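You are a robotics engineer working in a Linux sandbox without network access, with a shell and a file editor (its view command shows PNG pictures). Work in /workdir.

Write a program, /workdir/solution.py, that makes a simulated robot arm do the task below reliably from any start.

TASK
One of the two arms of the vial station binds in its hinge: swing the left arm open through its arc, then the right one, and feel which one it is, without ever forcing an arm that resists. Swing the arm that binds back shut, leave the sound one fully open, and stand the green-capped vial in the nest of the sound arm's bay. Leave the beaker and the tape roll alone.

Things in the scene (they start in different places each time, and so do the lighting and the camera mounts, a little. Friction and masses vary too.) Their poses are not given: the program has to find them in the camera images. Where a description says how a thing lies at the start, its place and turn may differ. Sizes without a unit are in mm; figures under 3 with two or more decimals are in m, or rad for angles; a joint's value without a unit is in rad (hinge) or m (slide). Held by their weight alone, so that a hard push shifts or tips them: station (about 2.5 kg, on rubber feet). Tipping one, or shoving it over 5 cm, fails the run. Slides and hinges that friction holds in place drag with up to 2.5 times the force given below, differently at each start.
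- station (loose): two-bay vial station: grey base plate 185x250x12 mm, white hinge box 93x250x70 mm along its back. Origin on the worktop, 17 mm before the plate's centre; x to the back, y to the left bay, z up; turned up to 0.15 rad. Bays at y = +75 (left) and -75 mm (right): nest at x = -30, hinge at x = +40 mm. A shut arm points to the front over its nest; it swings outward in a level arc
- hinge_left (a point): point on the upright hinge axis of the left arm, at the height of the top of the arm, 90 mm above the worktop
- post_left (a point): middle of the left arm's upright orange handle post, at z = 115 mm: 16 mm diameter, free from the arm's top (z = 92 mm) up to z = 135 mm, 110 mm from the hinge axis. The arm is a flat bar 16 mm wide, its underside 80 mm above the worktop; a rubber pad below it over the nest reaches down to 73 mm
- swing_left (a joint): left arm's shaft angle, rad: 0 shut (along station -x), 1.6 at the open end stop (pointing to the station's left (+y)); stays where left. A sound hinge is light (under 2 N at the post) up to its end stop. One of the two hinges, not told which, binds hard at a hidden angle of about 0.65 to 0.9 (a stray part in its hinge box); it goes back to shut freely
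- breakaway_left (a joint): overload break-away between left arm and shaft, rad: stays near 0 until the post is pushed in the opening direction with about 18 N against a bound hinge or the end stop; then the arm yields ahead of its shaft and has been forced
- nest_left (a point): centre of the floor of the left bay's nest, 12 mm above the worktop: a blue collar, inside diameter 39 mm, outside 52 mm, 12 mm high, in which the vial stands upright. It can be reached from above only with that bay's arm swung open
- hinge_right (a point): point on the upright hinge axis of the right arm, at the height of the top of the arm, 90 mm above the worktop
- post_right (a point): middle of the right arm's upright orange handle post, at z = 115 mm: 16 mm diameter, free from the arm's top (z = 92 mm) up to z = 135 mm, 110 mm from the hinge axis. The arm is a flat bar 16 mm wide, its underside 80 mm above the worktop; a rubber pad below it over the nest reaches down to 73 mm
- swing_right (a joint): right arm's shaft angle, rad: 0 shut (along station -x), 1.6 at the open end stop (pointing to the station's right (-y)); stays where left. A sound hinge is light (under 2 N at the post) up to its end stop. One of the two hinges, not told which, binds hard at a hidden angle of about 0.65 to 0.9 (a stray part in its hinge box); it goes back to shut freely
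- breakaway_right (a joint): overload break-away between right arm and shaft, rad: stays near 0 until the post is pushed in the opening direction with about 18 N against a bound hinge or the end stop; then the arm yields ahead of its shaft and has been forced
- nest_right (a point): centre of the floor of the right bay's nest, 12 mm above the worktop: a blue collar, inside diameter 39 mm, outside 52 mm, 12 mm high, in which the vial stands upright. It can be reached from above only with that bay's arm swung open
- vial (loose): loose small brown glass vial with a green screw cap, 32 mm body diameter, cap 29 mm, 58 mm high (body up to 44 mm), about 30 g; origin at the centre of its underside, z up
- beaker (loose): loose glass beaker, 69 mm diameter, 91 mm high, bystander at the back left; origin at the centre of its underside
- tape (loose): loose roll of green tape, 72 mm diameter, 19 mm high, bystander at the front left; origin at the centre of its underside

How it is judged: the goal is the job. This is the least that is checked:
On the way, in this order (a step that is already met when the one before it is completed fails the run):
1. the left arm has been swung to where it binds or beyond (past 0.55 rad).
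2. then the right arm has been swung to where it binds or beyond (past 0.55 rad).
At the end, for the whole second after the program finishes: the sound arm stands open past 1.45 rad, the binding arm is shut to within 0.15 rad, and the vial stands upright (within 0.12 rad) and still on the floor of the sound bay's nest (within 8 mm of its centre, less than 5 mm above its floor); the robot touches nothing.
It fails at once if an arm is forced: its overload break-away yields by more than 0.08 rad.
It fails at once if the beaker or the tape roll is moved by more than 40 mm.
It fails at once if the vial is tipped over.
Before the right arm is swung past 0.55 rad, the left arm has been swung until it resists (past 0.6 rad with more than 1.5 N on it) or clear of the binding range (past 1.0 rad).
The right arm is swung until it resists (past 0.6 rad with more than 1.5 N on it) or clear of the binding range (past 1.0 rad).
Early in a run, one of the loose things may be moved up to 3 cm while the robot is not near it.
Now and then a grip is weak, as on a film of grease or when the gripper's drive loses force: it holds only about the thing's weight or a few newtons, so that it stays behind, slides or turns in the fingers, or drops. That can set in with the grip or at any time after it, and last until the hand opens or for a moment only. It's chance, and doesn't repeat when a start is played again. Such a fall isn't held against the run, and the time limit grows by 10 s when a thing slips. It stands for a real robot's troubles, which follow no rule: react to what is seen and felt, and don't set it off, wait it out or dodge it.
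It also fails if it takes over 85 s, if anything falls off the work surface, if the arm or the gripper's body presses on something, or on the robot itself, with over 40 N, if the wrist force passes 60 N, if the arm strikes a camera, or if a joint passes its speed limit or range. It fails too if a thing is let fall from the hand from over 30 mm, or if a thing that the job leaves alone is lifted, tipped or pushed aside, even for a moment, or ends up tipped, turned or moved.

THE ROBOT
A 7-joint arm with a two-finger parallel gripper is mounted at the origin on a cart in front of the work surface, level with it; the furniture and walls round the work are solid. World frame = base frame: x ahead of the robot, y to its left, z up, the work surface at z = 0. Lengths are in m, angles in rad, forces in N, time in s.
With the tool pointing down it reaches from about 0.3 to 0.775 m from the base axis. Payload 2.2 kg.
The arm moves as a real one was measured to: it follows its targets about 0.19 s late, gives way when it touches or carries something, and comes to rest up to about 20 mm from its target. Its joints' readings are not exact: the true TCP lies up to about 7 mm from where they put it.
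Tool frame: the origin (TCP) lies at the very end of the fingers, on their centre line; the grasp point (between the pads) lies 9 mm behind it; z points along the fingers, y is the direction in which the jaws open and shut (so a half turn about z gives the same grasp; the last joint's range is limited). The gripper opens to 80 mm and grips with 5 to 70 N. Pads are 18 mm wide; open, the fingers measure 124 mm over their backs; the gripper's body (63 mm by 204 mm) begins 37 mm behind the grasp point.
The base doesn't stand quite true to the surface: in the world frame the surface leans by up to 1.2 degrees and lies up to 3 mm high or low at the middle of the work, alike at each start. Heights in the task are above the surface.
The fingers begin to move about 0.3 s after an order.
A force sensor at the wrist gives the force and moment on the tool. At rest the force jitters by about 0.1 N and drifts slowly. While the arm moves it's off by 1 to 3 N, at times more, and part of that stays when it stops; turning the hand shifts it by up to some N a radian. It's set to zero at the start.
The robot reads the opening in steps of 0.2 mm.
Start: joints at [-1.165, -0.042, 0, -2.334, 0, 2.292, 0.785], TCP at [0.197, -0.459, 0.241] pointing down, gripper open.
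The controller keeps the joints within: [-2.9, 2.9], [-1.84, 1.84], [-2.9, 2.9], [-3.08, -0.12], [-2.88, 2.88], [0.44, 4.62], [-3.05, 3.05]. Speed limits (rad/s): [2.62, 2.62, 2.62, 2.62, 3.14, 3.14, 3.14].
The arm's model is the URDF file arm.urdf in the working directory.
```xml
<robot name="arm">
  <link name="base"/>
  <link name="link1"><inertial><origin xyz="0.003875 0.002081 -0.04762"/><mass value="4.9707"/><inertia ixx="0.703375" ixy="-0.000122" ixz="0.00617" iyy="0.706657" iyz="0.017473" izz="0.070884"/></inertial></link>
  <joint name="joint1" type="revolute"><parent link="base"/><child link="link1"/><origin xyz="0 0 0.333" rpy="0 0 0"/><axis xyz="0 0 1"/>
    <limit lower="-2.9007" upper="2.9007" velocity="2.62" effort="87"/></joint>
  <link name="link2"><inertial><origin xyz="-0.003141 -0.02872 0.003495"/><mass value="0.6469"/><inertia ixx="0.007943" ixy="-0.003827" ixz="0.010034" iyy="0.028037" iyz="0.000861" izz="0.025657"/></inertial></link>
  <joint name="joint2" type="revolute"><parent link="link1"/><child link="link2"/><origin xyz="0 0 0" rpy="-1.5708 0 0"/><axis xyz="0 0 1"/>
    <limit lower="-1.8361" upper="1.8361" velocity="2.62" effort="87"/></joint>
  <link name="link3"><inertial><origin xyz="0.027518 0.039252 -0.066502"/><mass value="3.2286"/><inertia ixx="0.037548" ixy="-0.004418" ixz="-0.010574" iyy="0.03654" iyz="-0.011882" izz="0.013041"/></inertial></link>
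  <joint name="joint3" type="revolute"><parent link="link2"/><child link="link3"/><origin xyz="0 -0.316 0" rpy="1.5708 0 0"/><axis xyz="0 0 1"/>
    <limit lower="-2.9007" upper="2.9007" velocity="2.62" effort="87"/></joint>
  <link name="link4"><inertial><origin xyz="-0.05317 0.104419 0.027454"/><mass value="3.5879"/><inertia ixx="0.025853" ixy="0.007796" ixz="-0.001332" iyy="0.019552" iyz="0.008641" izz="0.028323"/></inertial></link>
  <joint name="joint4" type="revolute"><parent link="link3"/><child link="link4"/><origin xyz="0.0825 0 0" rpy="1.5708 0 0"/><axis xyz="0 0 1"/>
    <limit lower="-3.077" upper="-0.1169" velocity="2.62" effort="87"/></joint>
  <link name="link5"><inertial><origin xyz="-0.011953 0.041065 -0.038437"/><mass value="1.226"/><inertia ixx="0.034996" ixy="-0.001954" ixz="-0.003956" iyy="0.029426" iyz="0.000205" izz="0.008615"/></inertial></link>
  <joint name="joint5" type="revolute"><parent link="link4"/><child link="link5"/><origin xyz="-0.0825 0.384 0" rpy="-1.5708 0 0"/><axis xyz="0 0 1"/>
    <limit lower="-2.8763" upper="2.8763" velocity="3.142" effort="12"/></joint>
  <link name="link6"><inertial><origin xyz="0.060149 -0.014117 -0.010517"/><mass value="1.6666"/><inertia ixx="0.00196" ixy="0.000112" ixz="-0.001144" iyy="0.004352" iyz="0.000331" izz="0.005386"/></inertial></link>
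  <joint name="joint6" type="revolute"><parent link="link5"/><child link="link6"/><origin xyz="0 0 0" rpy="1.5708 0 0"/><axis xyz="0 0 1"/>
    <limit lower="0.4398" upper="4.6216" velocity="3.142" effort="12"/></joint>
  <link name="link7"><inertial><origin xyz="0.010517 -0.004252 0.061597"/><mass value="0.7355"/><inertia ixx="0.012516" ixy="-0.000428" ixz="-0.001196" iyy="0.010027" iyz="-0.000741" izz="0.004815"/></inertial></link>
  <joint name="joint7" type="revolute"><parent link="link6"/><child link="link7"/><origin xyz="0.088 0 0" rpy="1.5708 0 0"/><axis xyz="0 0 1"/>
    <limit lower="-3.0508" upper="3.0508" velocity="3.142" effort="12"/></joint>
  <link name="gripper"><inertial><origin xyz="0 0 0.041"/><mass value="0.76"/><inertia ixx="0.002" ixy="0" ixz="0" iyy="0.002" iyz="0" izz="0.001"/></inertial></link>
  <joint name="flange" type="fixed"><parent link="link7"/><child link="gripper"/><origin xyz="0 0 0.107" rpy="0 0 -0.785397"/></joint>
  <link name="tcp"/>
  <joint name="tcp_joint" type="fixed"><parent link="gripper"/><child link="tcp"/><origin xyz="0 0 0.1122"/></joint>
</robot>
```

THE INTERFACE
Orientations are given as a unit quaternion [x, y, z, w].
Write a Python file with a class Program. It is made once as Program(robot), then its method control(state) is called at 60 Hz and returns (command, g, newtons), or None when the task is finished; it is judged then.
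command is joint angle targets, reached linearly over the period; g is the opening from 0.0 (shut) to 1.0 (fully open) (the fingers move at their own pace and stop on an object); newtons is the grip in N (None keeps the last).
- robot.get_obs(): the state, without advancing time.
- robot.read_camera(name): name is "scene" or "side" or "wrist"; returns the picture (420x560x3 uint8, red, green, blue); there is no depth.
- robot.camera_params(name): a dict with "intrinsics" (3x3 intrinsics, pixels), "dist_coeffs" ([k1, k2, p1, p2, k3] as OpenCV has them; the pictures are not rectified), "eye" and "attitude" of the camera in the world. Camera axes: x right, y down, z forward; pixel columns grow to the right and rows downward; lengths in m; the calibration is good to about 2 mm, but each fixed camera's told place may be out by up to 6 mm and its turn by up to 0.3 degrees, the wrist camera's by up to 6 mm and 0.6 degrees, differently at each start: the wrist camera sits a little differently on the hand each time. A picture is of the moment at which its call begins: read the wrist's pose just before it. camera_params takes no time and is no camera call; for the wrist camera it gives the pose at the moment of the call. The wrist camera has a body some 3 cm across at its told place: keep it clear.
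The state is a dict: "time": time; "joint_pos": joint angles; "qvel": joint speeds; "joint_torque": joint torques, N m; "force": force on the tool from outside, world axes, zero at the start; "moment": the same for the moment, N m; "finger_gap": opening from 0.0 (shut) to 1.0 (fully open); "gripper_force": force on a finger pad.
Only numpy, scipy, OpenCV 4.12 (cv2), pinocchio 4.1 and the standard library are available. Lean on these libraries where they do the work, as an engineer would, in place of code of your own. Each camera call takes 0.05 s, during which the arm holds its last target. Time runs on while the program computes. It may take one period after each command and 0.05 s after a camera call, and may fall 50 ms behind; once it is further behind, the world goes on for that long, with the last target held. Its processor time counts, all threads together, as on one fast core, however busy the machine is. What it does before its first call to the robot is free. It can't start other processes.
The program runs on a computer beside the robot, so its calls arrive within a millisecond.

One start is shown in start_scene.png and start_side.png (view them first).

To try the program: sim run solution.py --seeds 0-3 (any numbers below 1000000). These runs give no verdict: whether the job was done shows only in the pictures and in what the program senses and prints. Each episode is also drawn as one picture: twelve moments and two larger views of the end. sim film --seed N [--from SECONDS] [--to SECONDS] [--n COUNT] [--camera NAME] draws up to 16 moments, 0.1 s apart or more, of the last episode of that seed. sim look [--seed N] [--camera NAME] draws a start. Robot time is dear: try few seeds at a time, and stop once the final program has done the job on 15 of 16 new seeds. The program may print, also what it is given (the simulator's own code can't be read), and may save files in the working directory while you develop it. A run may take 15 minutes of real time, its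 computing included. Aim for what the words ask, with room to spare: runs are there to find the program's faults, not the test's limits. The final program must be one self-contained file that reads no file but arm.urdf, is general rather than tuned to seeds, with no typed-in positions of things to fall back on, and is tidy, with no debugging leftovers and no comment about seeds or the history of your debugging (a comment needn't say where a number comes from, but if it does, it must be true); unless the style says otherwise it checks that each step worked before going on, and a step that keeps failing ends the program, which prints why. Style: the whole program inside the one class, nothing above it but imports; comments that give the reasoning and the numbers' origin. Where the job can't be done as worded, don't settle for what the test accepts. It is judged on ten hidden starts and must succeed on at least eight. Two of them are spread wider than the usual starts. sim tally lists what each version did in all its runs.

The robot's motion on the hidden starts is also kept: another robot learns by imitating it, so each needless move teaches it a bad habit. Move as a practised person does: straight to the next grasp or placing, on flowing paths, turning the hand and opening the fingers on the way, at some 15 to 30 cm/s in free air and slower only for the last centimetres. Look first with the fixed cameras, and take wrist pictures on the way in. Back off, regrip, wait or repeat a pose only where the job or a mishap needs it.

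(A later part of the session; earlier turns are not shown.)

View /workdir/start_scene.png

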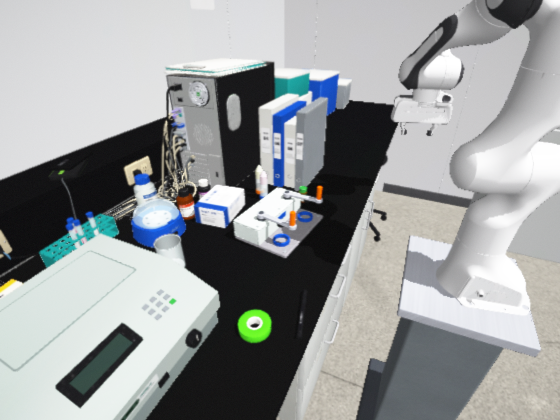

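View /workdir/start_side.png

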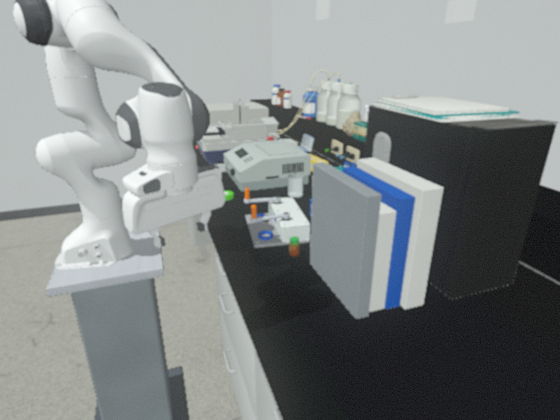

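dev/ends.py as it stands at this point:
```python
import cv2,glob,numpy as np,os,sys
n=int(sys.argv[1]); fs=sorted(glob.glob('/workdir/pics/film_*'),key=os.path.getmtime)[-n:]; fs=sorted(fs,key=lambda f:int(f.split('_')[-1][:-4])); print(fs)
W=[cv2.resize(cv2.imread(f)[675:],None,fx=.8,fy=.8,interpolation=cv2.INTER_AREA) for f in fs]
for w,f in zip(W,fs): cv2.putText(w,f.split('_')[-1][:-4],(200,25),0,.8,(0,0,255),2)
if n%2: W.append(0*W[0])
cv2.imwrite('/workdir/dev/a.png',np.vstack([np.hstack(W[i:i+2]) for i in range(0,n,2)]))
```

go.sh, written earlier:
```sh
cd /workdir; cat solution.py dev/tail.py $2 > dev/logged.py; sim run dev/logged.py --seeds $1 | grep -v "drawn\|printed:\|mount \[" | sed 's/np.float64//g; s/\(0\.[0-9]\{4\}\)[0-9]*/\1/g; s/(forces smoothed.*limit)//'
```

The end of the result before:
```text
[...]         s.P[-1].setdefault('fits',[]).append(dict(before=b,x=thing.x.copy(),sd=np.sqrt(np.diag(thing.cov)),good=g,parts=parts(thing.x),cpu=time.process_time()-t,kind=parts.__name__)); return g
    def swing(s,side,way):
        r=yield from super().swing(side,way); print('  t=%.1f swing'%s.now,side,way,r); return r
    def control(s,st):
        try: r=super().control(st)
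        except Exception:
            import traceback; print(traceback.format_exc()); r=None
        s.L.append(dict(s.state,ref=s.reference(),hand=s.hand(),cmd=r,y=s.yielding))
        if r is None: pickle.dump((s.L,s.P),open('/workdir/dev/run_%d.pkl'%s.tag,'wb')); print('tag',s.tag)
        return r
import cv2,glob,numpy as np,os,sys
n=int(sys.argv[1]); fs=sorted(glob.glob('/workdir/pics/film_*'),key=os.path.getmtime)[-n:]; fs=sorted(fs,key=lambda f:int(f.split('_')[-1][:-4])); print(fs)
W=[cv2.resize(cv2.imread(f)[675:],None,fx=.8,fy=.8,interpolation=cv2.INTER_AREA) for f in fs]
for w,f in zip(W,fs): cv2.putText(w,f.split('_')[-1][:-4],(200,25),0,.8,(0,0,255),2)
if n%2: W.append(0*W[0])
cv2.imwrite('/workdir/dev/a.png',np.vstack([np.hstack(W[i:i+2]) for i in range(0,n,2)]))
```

```bash
cd /workdir && cat > dev/off.py <<'EOF'

Logged = Program
class Program(Logged):
    def find_station(s, views):
        super().find_station(views); s.station.x[:2] += (-0.021, 0.021)
EOF
cat > dev/lose.py <<'EOF'

Logged = Program
class Program(Logged):
    """Open the fingers wide once in mid-swing, on each side."""
    done=()
    def swing(s,side,way):
        g=super().swing(side,way)
        while True:
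            try: next(g)
            except StopIteration as e: return e.value
            if side not in s.done and s.held_angle(side)[0]>0.4:
                s.done+=(side,); s.opening=0.05
            yield
EOF
cat > dev/lean.py <<'EOF'

Logged = Program
class Program(Logged):
    def choose_post_lean(s, side):
        s.post_lean = -0.2 if side<0 else 0.0
EOF
bash dev/go.sh 4 dev/off.py; bash dev/go.sh 6 dev/lose.py; bash dev/go.sh 7 dev/lean.py; python3 dev/ends.py 3
```

```text
seed 4: ran (26.0 s)
  peaks : {'wrist_N': 5.9, 'joint_speed': 0.57}
      t=7.9 swing 1 1 1.6135859560636032
    The left arm is sound; left at 1.64 rad.
      t=13.2 swing -1 1 0.7943
      t=14.7 swing -1 -1 -0.0116
    The right arm binds; left at 0.00 rad.
    Done: the vial stands in the left nest.
    tag 1799220724339937
1 run
seed 6: ran (27.93 s, 0.05 s of it while the program computed)
  peaks : {'wrist_N': 6.78, 'joint_speed': 0.57}
      t=5.2 swing 1 1 None
    The left arm stands at 0.58 rad; taking hold again.
      t=8.2 swing 1 1 0.7763
      t=9.8 swing 1 -1 -0.0157
    The left arm binds; left at -0.01 rad.
      t=13.8 swing -1 1 None
    The right arm stands at 0.59 rad; taking hold again.
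      t=18.6 swing -1 1 None
    The right arm is sound; left at 1.65 rad.
    Done: the vial stands in the right nest.
    tag 1799220814003783
1 run
seed 7: ran (27.7 s, 0.1 s of it while the program computed)
  peaks : {'wrist_N': 6.12, 'joint_speed': 0.56}
      t=7.9 swing 1 1 1.6193134706728856
    The left arm is sound; left at 1.63 rad.
      t=13.1 swing -1 1 0.7537
      t=14.7 swing -1 -1 -0.0142
    The right arm binds; left at 0.00 rad.
    The grip has gone weak; setting the vial down to take hold again.
    Done: the vial stands in the left nest.
    tag 1799220928411247
1 run
['/workdir/pics/film_68_4.png', '/workdir/pics/film_69_6.png', '/workdir/pics/film_70_7.png']
```

View /workdir/dev/a.png

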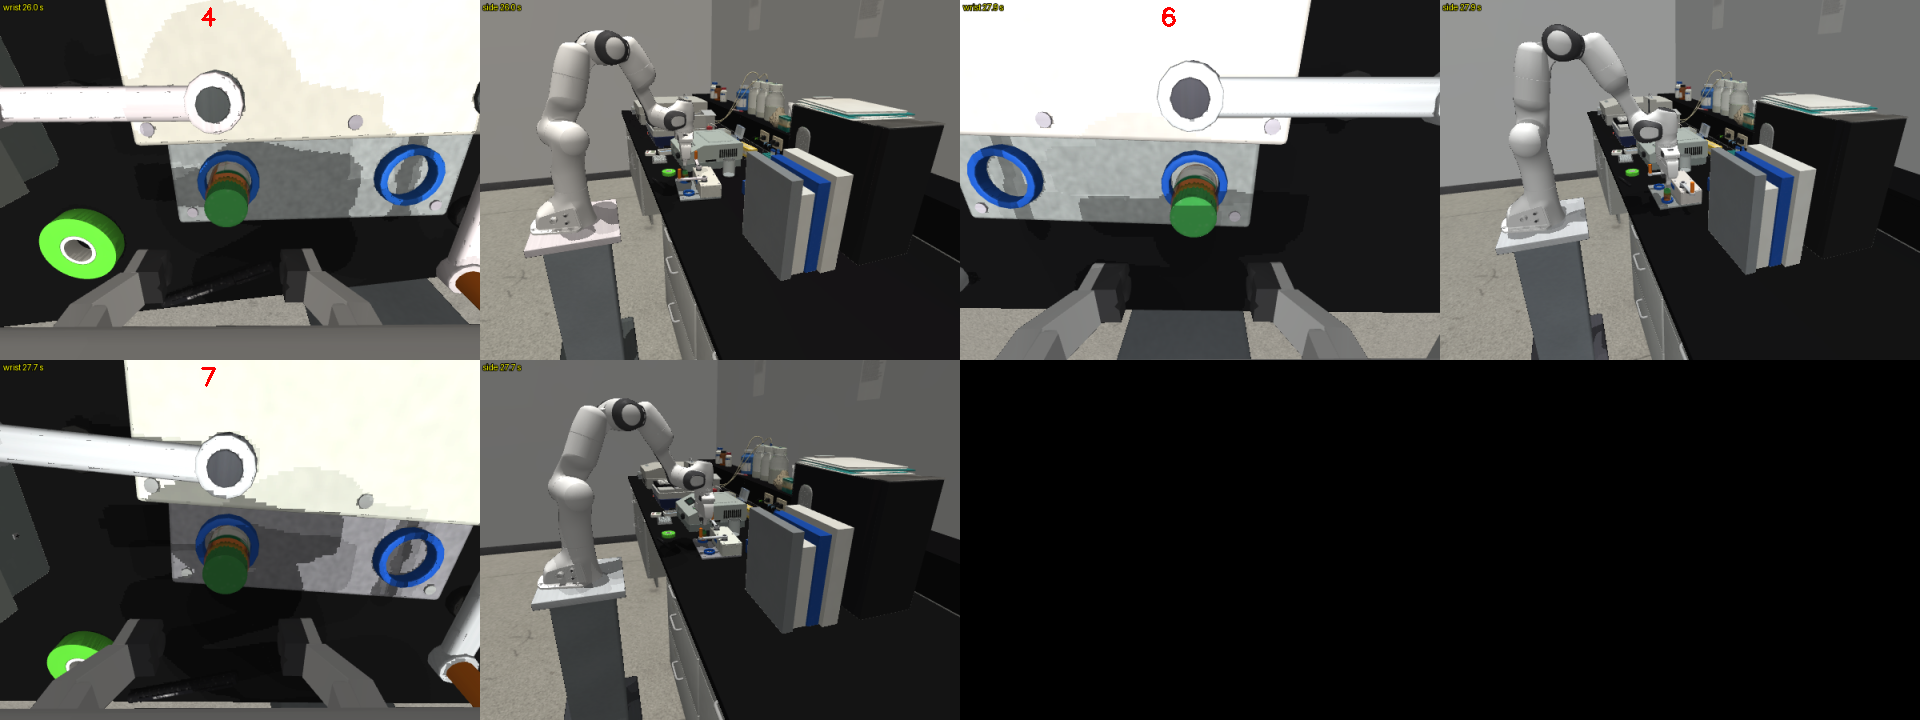

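```bash
cd /workdir && md5sum solution.py && sim run solution.py --seeds 100-107 | grep -v "drawn\|printed:" | sed 's/(forces smoothed.*limit)//' ; python3 dev/ends.py 8
```

```text
8943520e96c44cca466122be1c9b9c41  solution.py
seed 100: ran (23.77 s)
  peaks : {'wrist_N': 7.78, 'joint_speed': 0.44}
    The left arm binds; left at -0.00 rad.
    The right arm is sound; left at 1.65 rad.
    Done: the vial stands in the right nest.
seed 101: ran (22.65 s)
  peaks : {'wrist_N': 8.17, 'joint_speed': 0.46}
    The left arm binds; left at 0.00 rad.
    The right arm is sound; left at 1.63 rad.
    Done: the vial stands in the right nest.
seed 102: ran (24.65 s)
  peaks : {'wrist_N': 6.44, 'joint_speed': 0.44}
    The left arm binds; left at -0.00 rad.
    The right arm is sound; left at 1.64 rad.
    The grip has gone weak; setting the vial down to take hold again.
    Done: the vial stands in the right nest.
seed 103: ran (23.89 s, 0.06 s of it while the program computed)
  peaks : {'wrist_N': 7.37, 'joint_speed': 0.45}
    The left arm binds; left at -0.00 rad.
    The right arm is sound; left at 1.63 rad.
    Done: the vial stands in the right nest.
seed 104: ran (26.58 s)
  peaks : {'wrist_N': 6.12, 'joint_speed': 0.58}
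    The left arm is sound; left at 1.65 rad.
    The right arm binds; left at 0.00 rad.
    The grip has gone weak; setting the vial down to take hold again.
    Done: the vial stands in the left nest.
seed 105: ran (23.93 s)
  peaks : {'wrist_N': 6.18, 'joint_speed': 0.6}
    The left arm is sound; left at 1.65 rad.
    The right arm binds; left at 0.01 rad.
    Done: the vial stands in the left nest.
seed 106: ran (25.22 s)
  peaks : {'wrist_N': 6.65, 'joint_speed': 0.59}
    The left arm is sound; left at 1.64 rad.
    The right arm binds; left at 0.00 rad.
    Done: the vial stands in the left nest.
seed 107: ran (24.9 s, 0.05 s of it while the program computed)
  peaks : {'wrist_N': 5.69, 'joint_speed': 0.61}
    The left arm is sound; left at 1.64 rad.
    The right arm binds; left at -0.00 rad.
    Done: the vial stands in the left nest.
8 run
['/workdir/pics/film_78_100.png', '/workdir/pics/film_78_101.png', '/workdir/pics/film_78_102.png', '/workdir/pics/film_78_103.png', '/workdir/pics/film_78_104.png', '/workdir/pics/film_78_105.png', '/workdir/pics/film_78_106.png', '/workdir/pics/film_78_107.png']
```

View /workdir/dev/a.png

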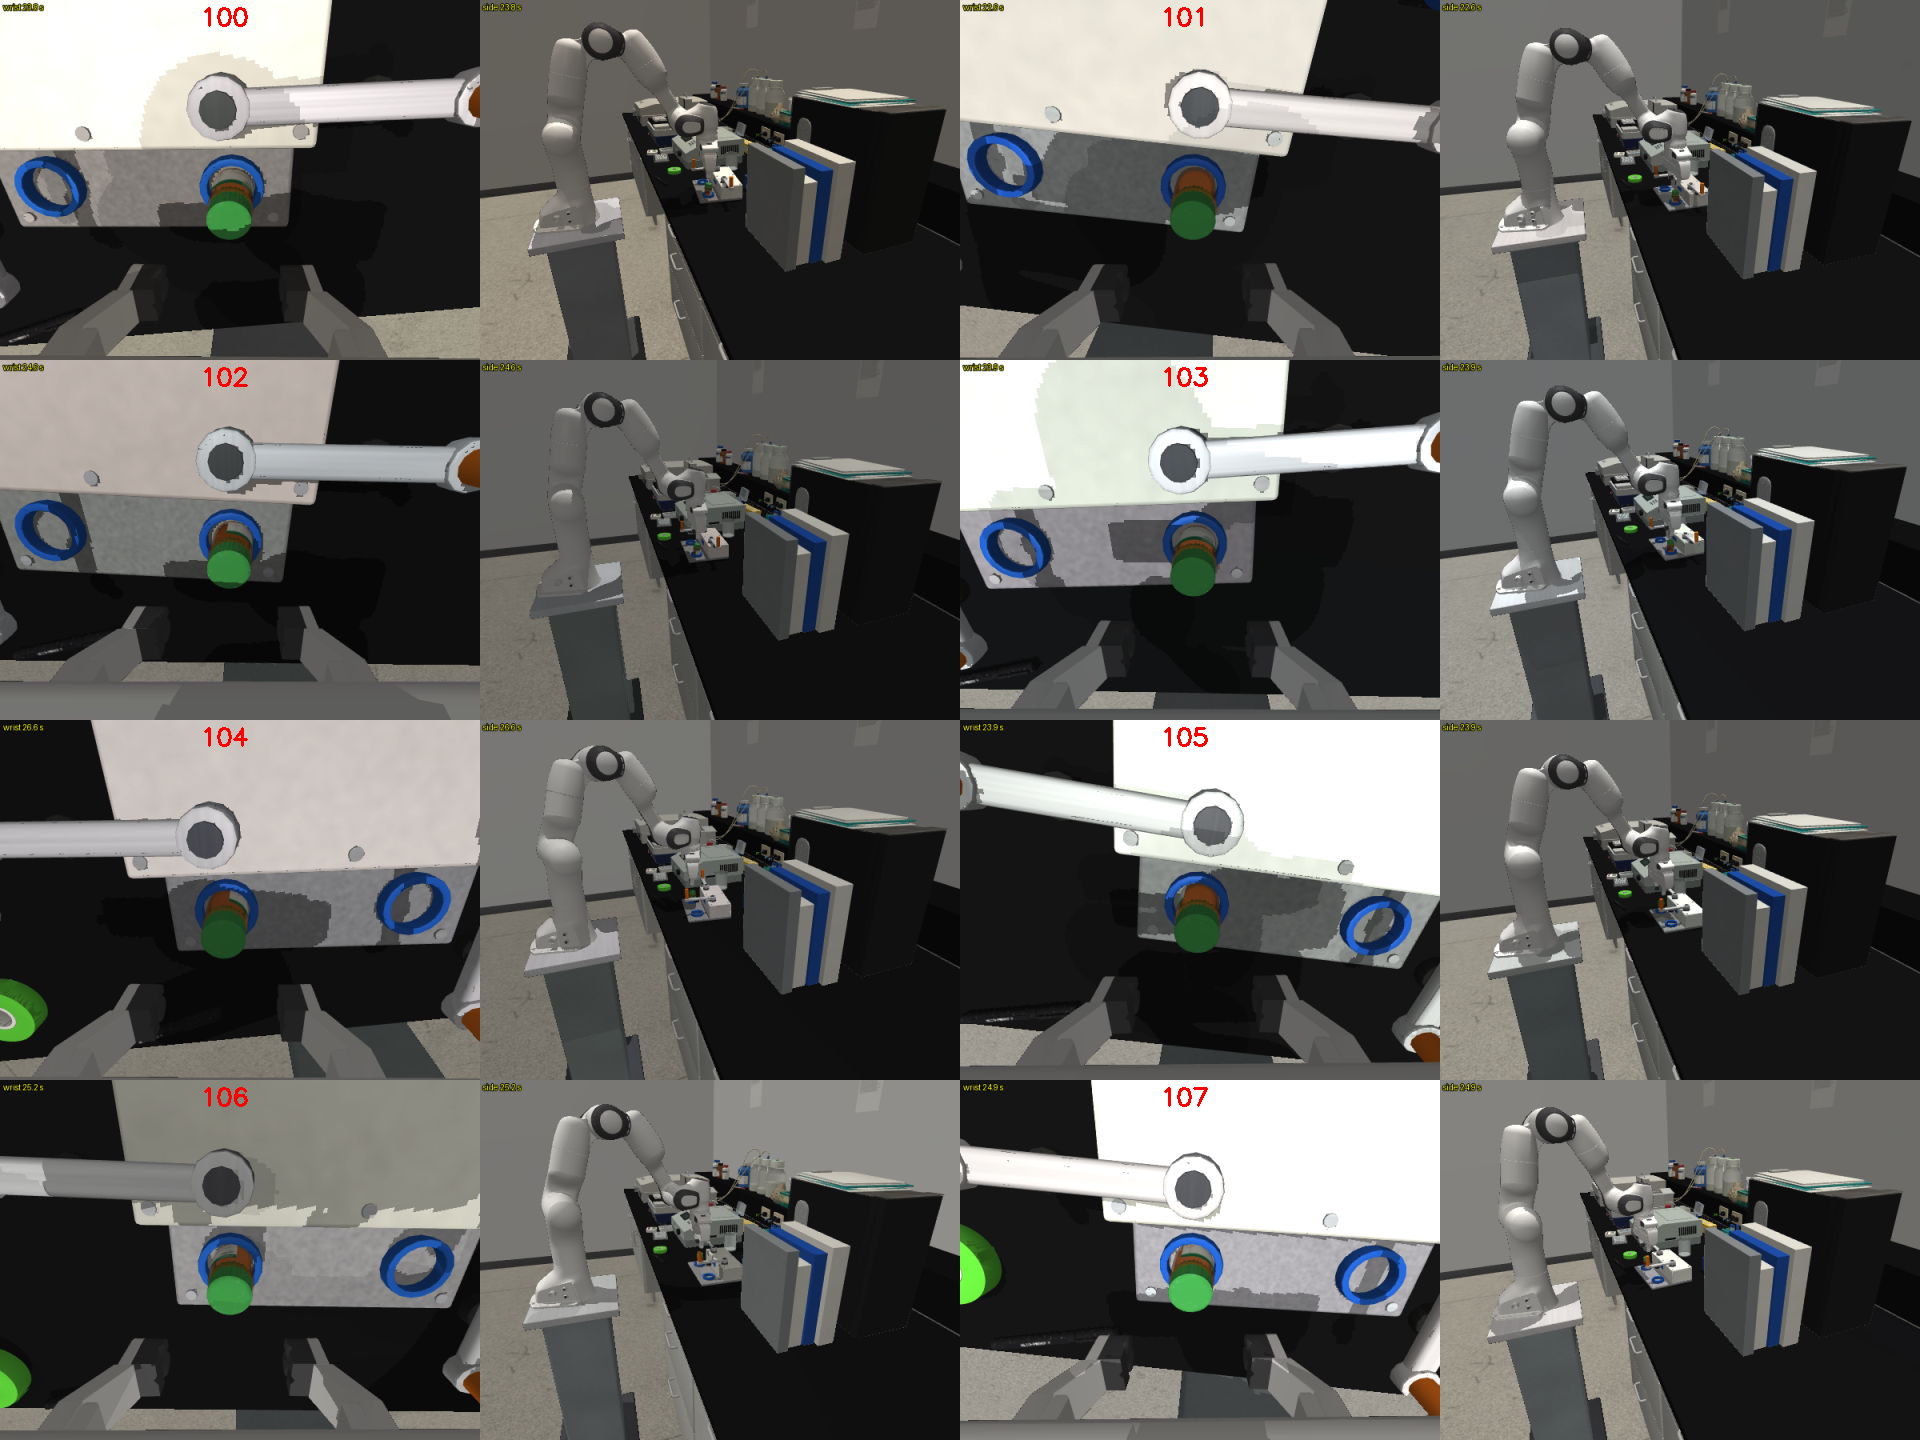

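```bash
cd /workdir && sim run solution.py --seeds 108-115 | grep -v "drawn\|printed:" | sed 's/(forces smoothed.*limit)//' ; python3 dev/ends.py 8; sim film --seed 104 --from 17.5 --to 23.5 --n 16 --camera wrist
```

```text
seed 108: ran (22.38 s)
  peaks : {'wrist_N': 7.51, 'joint_speed': 0.53}
    The left arm binds; left at 0.00 rad.
    The right arm is sound; left at 1.65 rad.
    Done: the vial stands in the right nest.
seed 109: ran (22.87 s, 0.06 s of it while the program computed)
  peaks : {'wrist_N': 6.04, 'joint_speed': 0.5}
    The left arm binds; left at 0.00 rad.
    The right arm is sound; left at 1.64 rad.
    Done: the vial stands in the right nest.
seed 110: ran (25.83 s)
  peaks : {'wrist_N': 5.85, 'joint_speed': 0.58}
    The left arm is sound; left at 1.64 rad.
    The right arm binds; left at 0.01 rad.
    Done: the vial stands in the left nest.
seed 111: ran (22.35 s, 0.05 s of it while the program computed)
  peaks : {'wrist_N': 7.78, 'joint_speed': 0.51}
    The left arm binds; left at 0.00 rad.
    The right arm is sound; left at 1.65 rad.
    Done: the vial stands in the right nest.
seed 112: ran (22.93 s)
  peaks : {'wrist_N': 7.11, 'joint_speed': 0.46}
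    The left arm binds; left at 0.00 rad.
    The right arm is sound; left at 1.64 rad.
    Done: the vial stands in the right nest.
seed 113: ran (21.82 s)
  peaks : {'wrist_N': 7.12, 'joint_speed': 0.55}
    The left arm binds; left at 0.00 rad.
    The right arm is sound; left at 1.64 rad.
    Done: the vial stands in the right nest.
seed 114: ran (25.15 s, 0.07 s of it while the program computed)
  peaks : {'wrist_N': 5.19, 'joint_speed': 0.6}
    The left arm is sound; left at 1.64 rad.
    The right arm binds; left at -0.00 rad.
    Done: the vial stands in the left nest.
seed 115: ran (23.55 s)
  peaks : {'wrist_N': 7.33, 'joint_speed': 0.44}
    The left arm binds; left at -0.00 rad.
    The right arm is sound; left at 1.64 rad.
    Done: the vial stands in the right nest.
8 run
['/workdir/pics/film_86_108.png', '/workdir/pics/film_86_109.png', '/workdir/pics/film_86_110.png', '/workdir/pics/film_86_111.png', '/workdir/pics/film_86_112.png', '/workdir/pics/film_86_113.png', '/workdir/pics/film_86_114.png', '/workdir/pics/film_86_115.png']
picture: /workdir/pics/part_1_104.png
```

View /workdir/dev/a.png

View /workdir/pics/part_1_104.png

```bash
cd /workdir && sim tally | tail -40; md5sum solution.py; sim film --seed 102 --from 16 --to 22 --n 16 --camera wrist
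```

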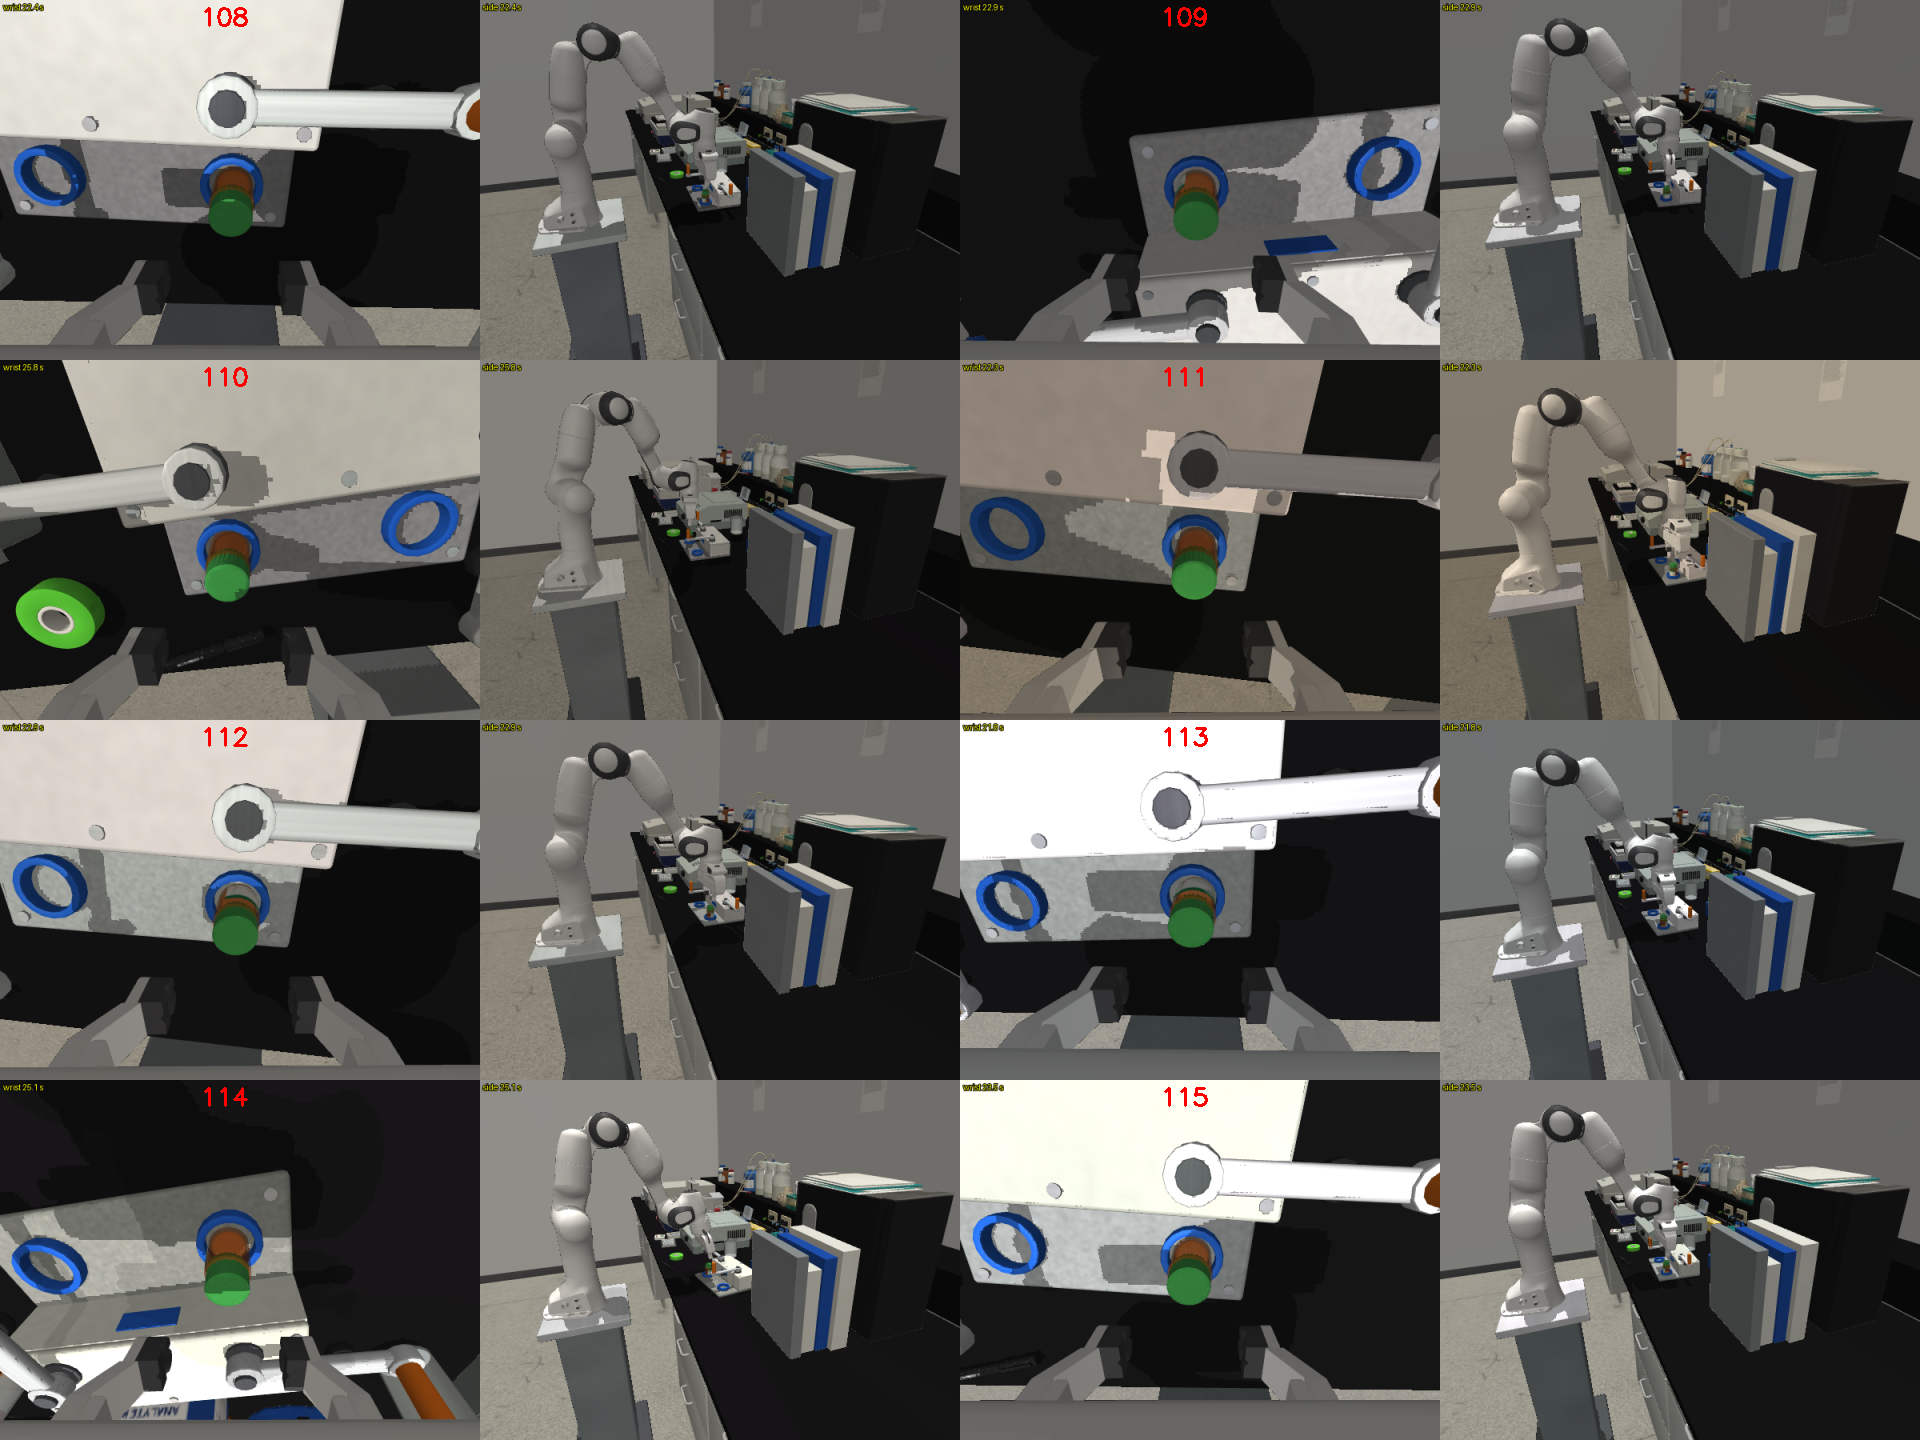

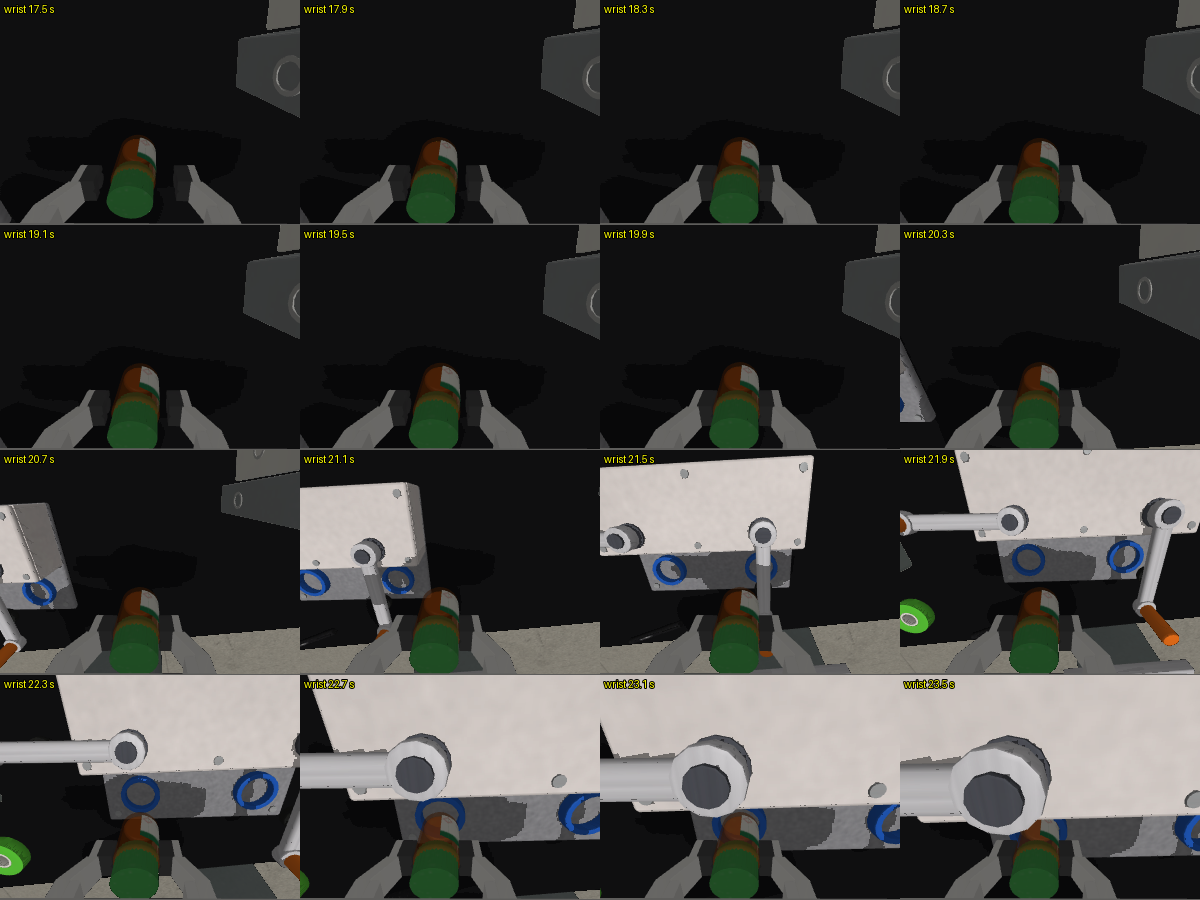

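```text
versions 1-6: 25 runs
version 7, dev/logged.py: 8 runs, on seeds 4-11; peak wrist force 8 N, highest fall 0 mm, largest shift of a thing to be left alone 7 mm
version 8, dev/logged.py: 4 runs, on seeds 8-11; peak wrist force 6 N, highest fall 763 mm, largest shift of a thing to be left alone 7 mm
version 9, dev/logged.py: 8 runs, on seeds 8-15; peak wrist force 7 N, highest fall 703 mm, largest shift of a thing to be left alone 7 mm
version 10, dev/logged.py: 5 runs, on seeds 8-9,12-14; peak wrist force 6 N, highest fall 66 mm, largest shift of a thing to be left alone 7 mm
version 11, dev/logged.py: 4 runs, on seeds 9,12-14; peak wrist force 10 N, highest fall 65 mm, largest shift of a thing to be left alone 7 mm
version 12, dev/logged.py: 5 runs, on seeds 12,16-19; peak wrist force 7 N, highest fall 95 mm, largest shift of a thing to be left alone 6 mm
version 13, dev/logged.py: 4 runs, on seeds 17-20; peak wrist force 8 N, highest fall 0 mm, largest shift of a thing to be left alone 4 mm
version 14, dev/logged.py: 4 runs, on seeds 3,14,17-18; peak wrist force 8 N, highest fall 0 mm, largest shift of a thing to be left alone 5 mm
version 15, dev/logged.py: 1 runs, on seeds 4; peak wrist force 6 N, highest fall 0 mm, largest shift of a thing to be left alone 2 mm
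version 16, dev/logged.py: 1 runs, on seeds 6; peak wrist force 7 N, highest fall 0 mm, largest shift of a thing to be left alone 5 mm
version 17, dev/logged.py: 1 runs, on seeds 7; peak wrist force 6 N, highest fall 0 mm, largest shift of a thing to be left alone 2 mm
version 18, solution.py as it stands: 16 runs, on seeds 100-115; peak wrist force 8 N, highest fall 0 mm, largest shift of a thing to be left alone 6 mm
8943520e96c44cca466122be1c9b9c41  solution.py
picture: /workdir/pics/part_2_102.png
```

```bash
cd /workdir && sim tally | head -12; sim tally --help 2>&1 | head -20; cat > dev/shift.py <<'EOF'
import pickle,sys,numpy as np,cv2
np.set_printoptions(precision=4,suppress=True,linewidth=170)
for tag in sys.argv[1:]:
    L,P=pickle.load(open('dev/run_%s.pkl'%tag,'rb'))
    print(tag)
    for p in P:
        for f in p.get('fits',[]):
            if f['kind']=='station_parts' and f['good']: print(' %.1f'%p['t'],p['name'],f['x'],f['good'])
    S=[p for p in P if p['name']=='scene']; print([s['t'] for s in S])
    a,b=S[0]['image'],S[-1]['image']
    cv2.imwrite('dev/s_%s.png'%tag,cv2.resize(np.hstack([a,b,np.clip(cv2.absdiff(a,b).astype(int)*3,0,255).astype(np.uint8)])[...,::-1],None,fx=1.15,fy=1.15))
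EOF
python3 dev/shift.py 1799220814003783; sim film --seed 108 --from 0 --to 22.3 --n 2 --camera scene
```

View /workdir/pics/part_2_102.png

```text
versions 1-6: 25 runs
version 7, dev/logged.py: 8 runs, on seeds 4-11; peak wrist force 8 N, highest fall 0 mm, largest shift of a thing to be left alone 7 mm
version 8, dev/logged.py: 4 runs, on seeds 8-11; peak wrist force 6 N, highest fall 763 mm, largest shift of a thing to be left alone 7 mm
version 9, dev/logged.py: 8 runs, on seeds 8-15; peak wrist force 7 N, highest fall 703 mm, largest shift of a thing to be left alone 7 mm
version 10, dev/logged.py: 5 runs, on seeds 8-9,12-14; peak wrist force 6 N, highest fall 66 mm, largest shift of a thing to be left alone 7 mm
version 11, dev/logged.py: 4 runs, on seeds 9,12-14; peak wrist force 10 N, highest fall 65 mm, largest shift of a thing to be left alone 7 mm
version 12, dev/logged.py: 5 runs, on seeds 12,16-19; peak wrist force 7 N, highest fall 95 mm, largest shift of a thing to be left alone 6 mm
version 13, dev/logged.py: 4 runs, on seeds 17-20; peak wrist force 8 N, highest fall 0 mm, largest shift of a thing to be left alone 4 mm
version 14, dev/logged.py: 4 runs, on seeds 3,14,17-18; peak wrist force 8 N, highest fall 0 mm, largest shift of a thing to be left alone 5 mm
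version 15, dev/logged.py: 1 runs, on seeds 4; peak wrist force 6 N, highest fall 0 mm, largest shift of a thing to be left alone 2 mm
version 16, dev/logged.py: 1 runs, on seeds 6; peak wrist force 7 N, highest fall 0 mm, largest shift of a thing to be left alone 5 mm
version 17, dev/logged.py: 1 runs, on seeds 7; peak wrist force 6 N, highest fall 0 mm, largest shift of a thing to be left alone 2 mm
usage: sim tally [-h] [program]

positional arguments:
  program

options:
  -h, --help  show this help message and exit
1799220814003783
 0.1 side [ 0.5237  0.0459  0.0019 -0.0021  0.0006 -0.0351  0.1245  0.0034] {0, 1, 2, 3}
 2.0 wrist [ 0.5248  0.0425 -0.0022  0.0055 -0.0162 -0.0281  0.1245 -0.032 ] {1, 2, 3}
 2.3 wrist [ 0.5255  0.0423 -0.0022  0.0018 -0.0203 -0.0274  0.1245 -0.0218] {1, 2, 3}
 2.5 wrist [ 0.526   0.0417 -0.0007 -0.     -0.0203 -0.0295  0.1509 -0.0137] {0, 1, 2, 3}
 2.8 wrist [ 0.5265  0.0413 -0.0001 -0.0041 -0.0196 -0.0314  0.1467 -0.0064] {0, 1, 3}
 3.1 wrist [ 0.5265  0.0417 -0.0003 -0.0084 -0.0186 -0.0308  0.1421 -0.004 ] {0, 2, 3}
 5.6 wrist [ 0.5287  0.0451 -0.0014 -0.0102 -0.0218  0.0025  0.5831 -0.0028] {0, 2}
 5.7 wrist [ 0.5296  0.0453 -0.0017 -0.0105 -0.0228  0.0118  0.5879 -0.0027] {0, 2}
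 5.9 wrist [ 0.5285  0.0439 -0.0014 -0.0174 -0.0271 -0.0126  0.5765 -0.0011] {0, 2}
 6.2 wrist [ 0.5282  0.0433 -0.001  -0.0245 -0.0281 -0.0201  0.57    0.    ] {0, 2, 3}
 10.5 wrist [ 0.5251  0.0431  0.0002 -0.0253 -0.0304 -0.0193 -0.0063  0.0002] {0, 2, 3}
 10.5 wrist [ 0.5252  0.043   0.0002 -0.025  -0.0334 -0.0218 -0.007   0.0003] {0, 2, 3}
 10.8 wrist [ 0.5261  0.042  -0.0001 -0.0254 -0.0296 -0.0242 -0.0076  0.0201] {0, 1, 2, 3}
 11.0 wrist [ 0.5261  0.0411 -0.0007 -0.0266 -0.0247 -0.0256 -0.005   0.0208] {0, 1, 2, 3}
 11.3 wrist [ 0.525   0.0406 -0.0013 -0.0264 -0.0222 -0.0268 -0.0008  0.0202] {0, 1, 2}
 11.5 wrist [ 0.5243  0.0404 -0.0016 -0.0242 -0.0196 -0.0259  0.0047  0.0163] {0, 1, 2, 3}
 11.8 wrist [ 0.5239  0.0404 -0.0013 -0.0209 -0.0181 -0.0274  0.0055  0.0096] {1, 2, 3}
 14.3 wrist [ 0.5239  0.0376 -0.0026 -0.0167 -0.0217 -0.0473  0.0071  0.5856] {1, 3}
 14.4 wrist [ 0.5245  0.0373 -0.0029 -0.0159 -0.0231 -0.0538  0.0073  0.5889] {1, 3}
 14.6 wrist [ 0.5248  0.0363 -0.0044 -0.016  -0.0222 -0.0552  0.0071  0.5891] {1, 3}
 14.9 wrist [ 0.525   0.0361 -0.005  -0.0165 -0.0213 -0.0561  0.007   0.5892] {1, 3}
 15.1 wrist [ 0.5248  0.0368 -0.0043 -0.0165 -0.0209 -0.0593  0.0069  0.5912] {1, 3}
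 19.3 wrist [ 0.5242  0.035  -0.0055 -0.0163 -0.0196 -0.0627  0.0067  1.652 ] {1, 3}
 23.4 wrist [ 0.5227  0.0405 -0.0037 -0.0179 -0.0189 -0.063   0.0067  1.6513] {3}
 23.6 wrist [ 0.523   0.0406 -0.0036 -0.0184 -0.0188 -0.0632  0.0066  1.6515] {3}
 23.9 wrist [ 0.5224  0.0414 -0.0001  0.0022 -0.0248 -0.0425  0.0078  1.6373] {2, 3}
[0.05, 13.85, 18.599999999999998]
picture: /workdir/pics/part_3_108.png
```

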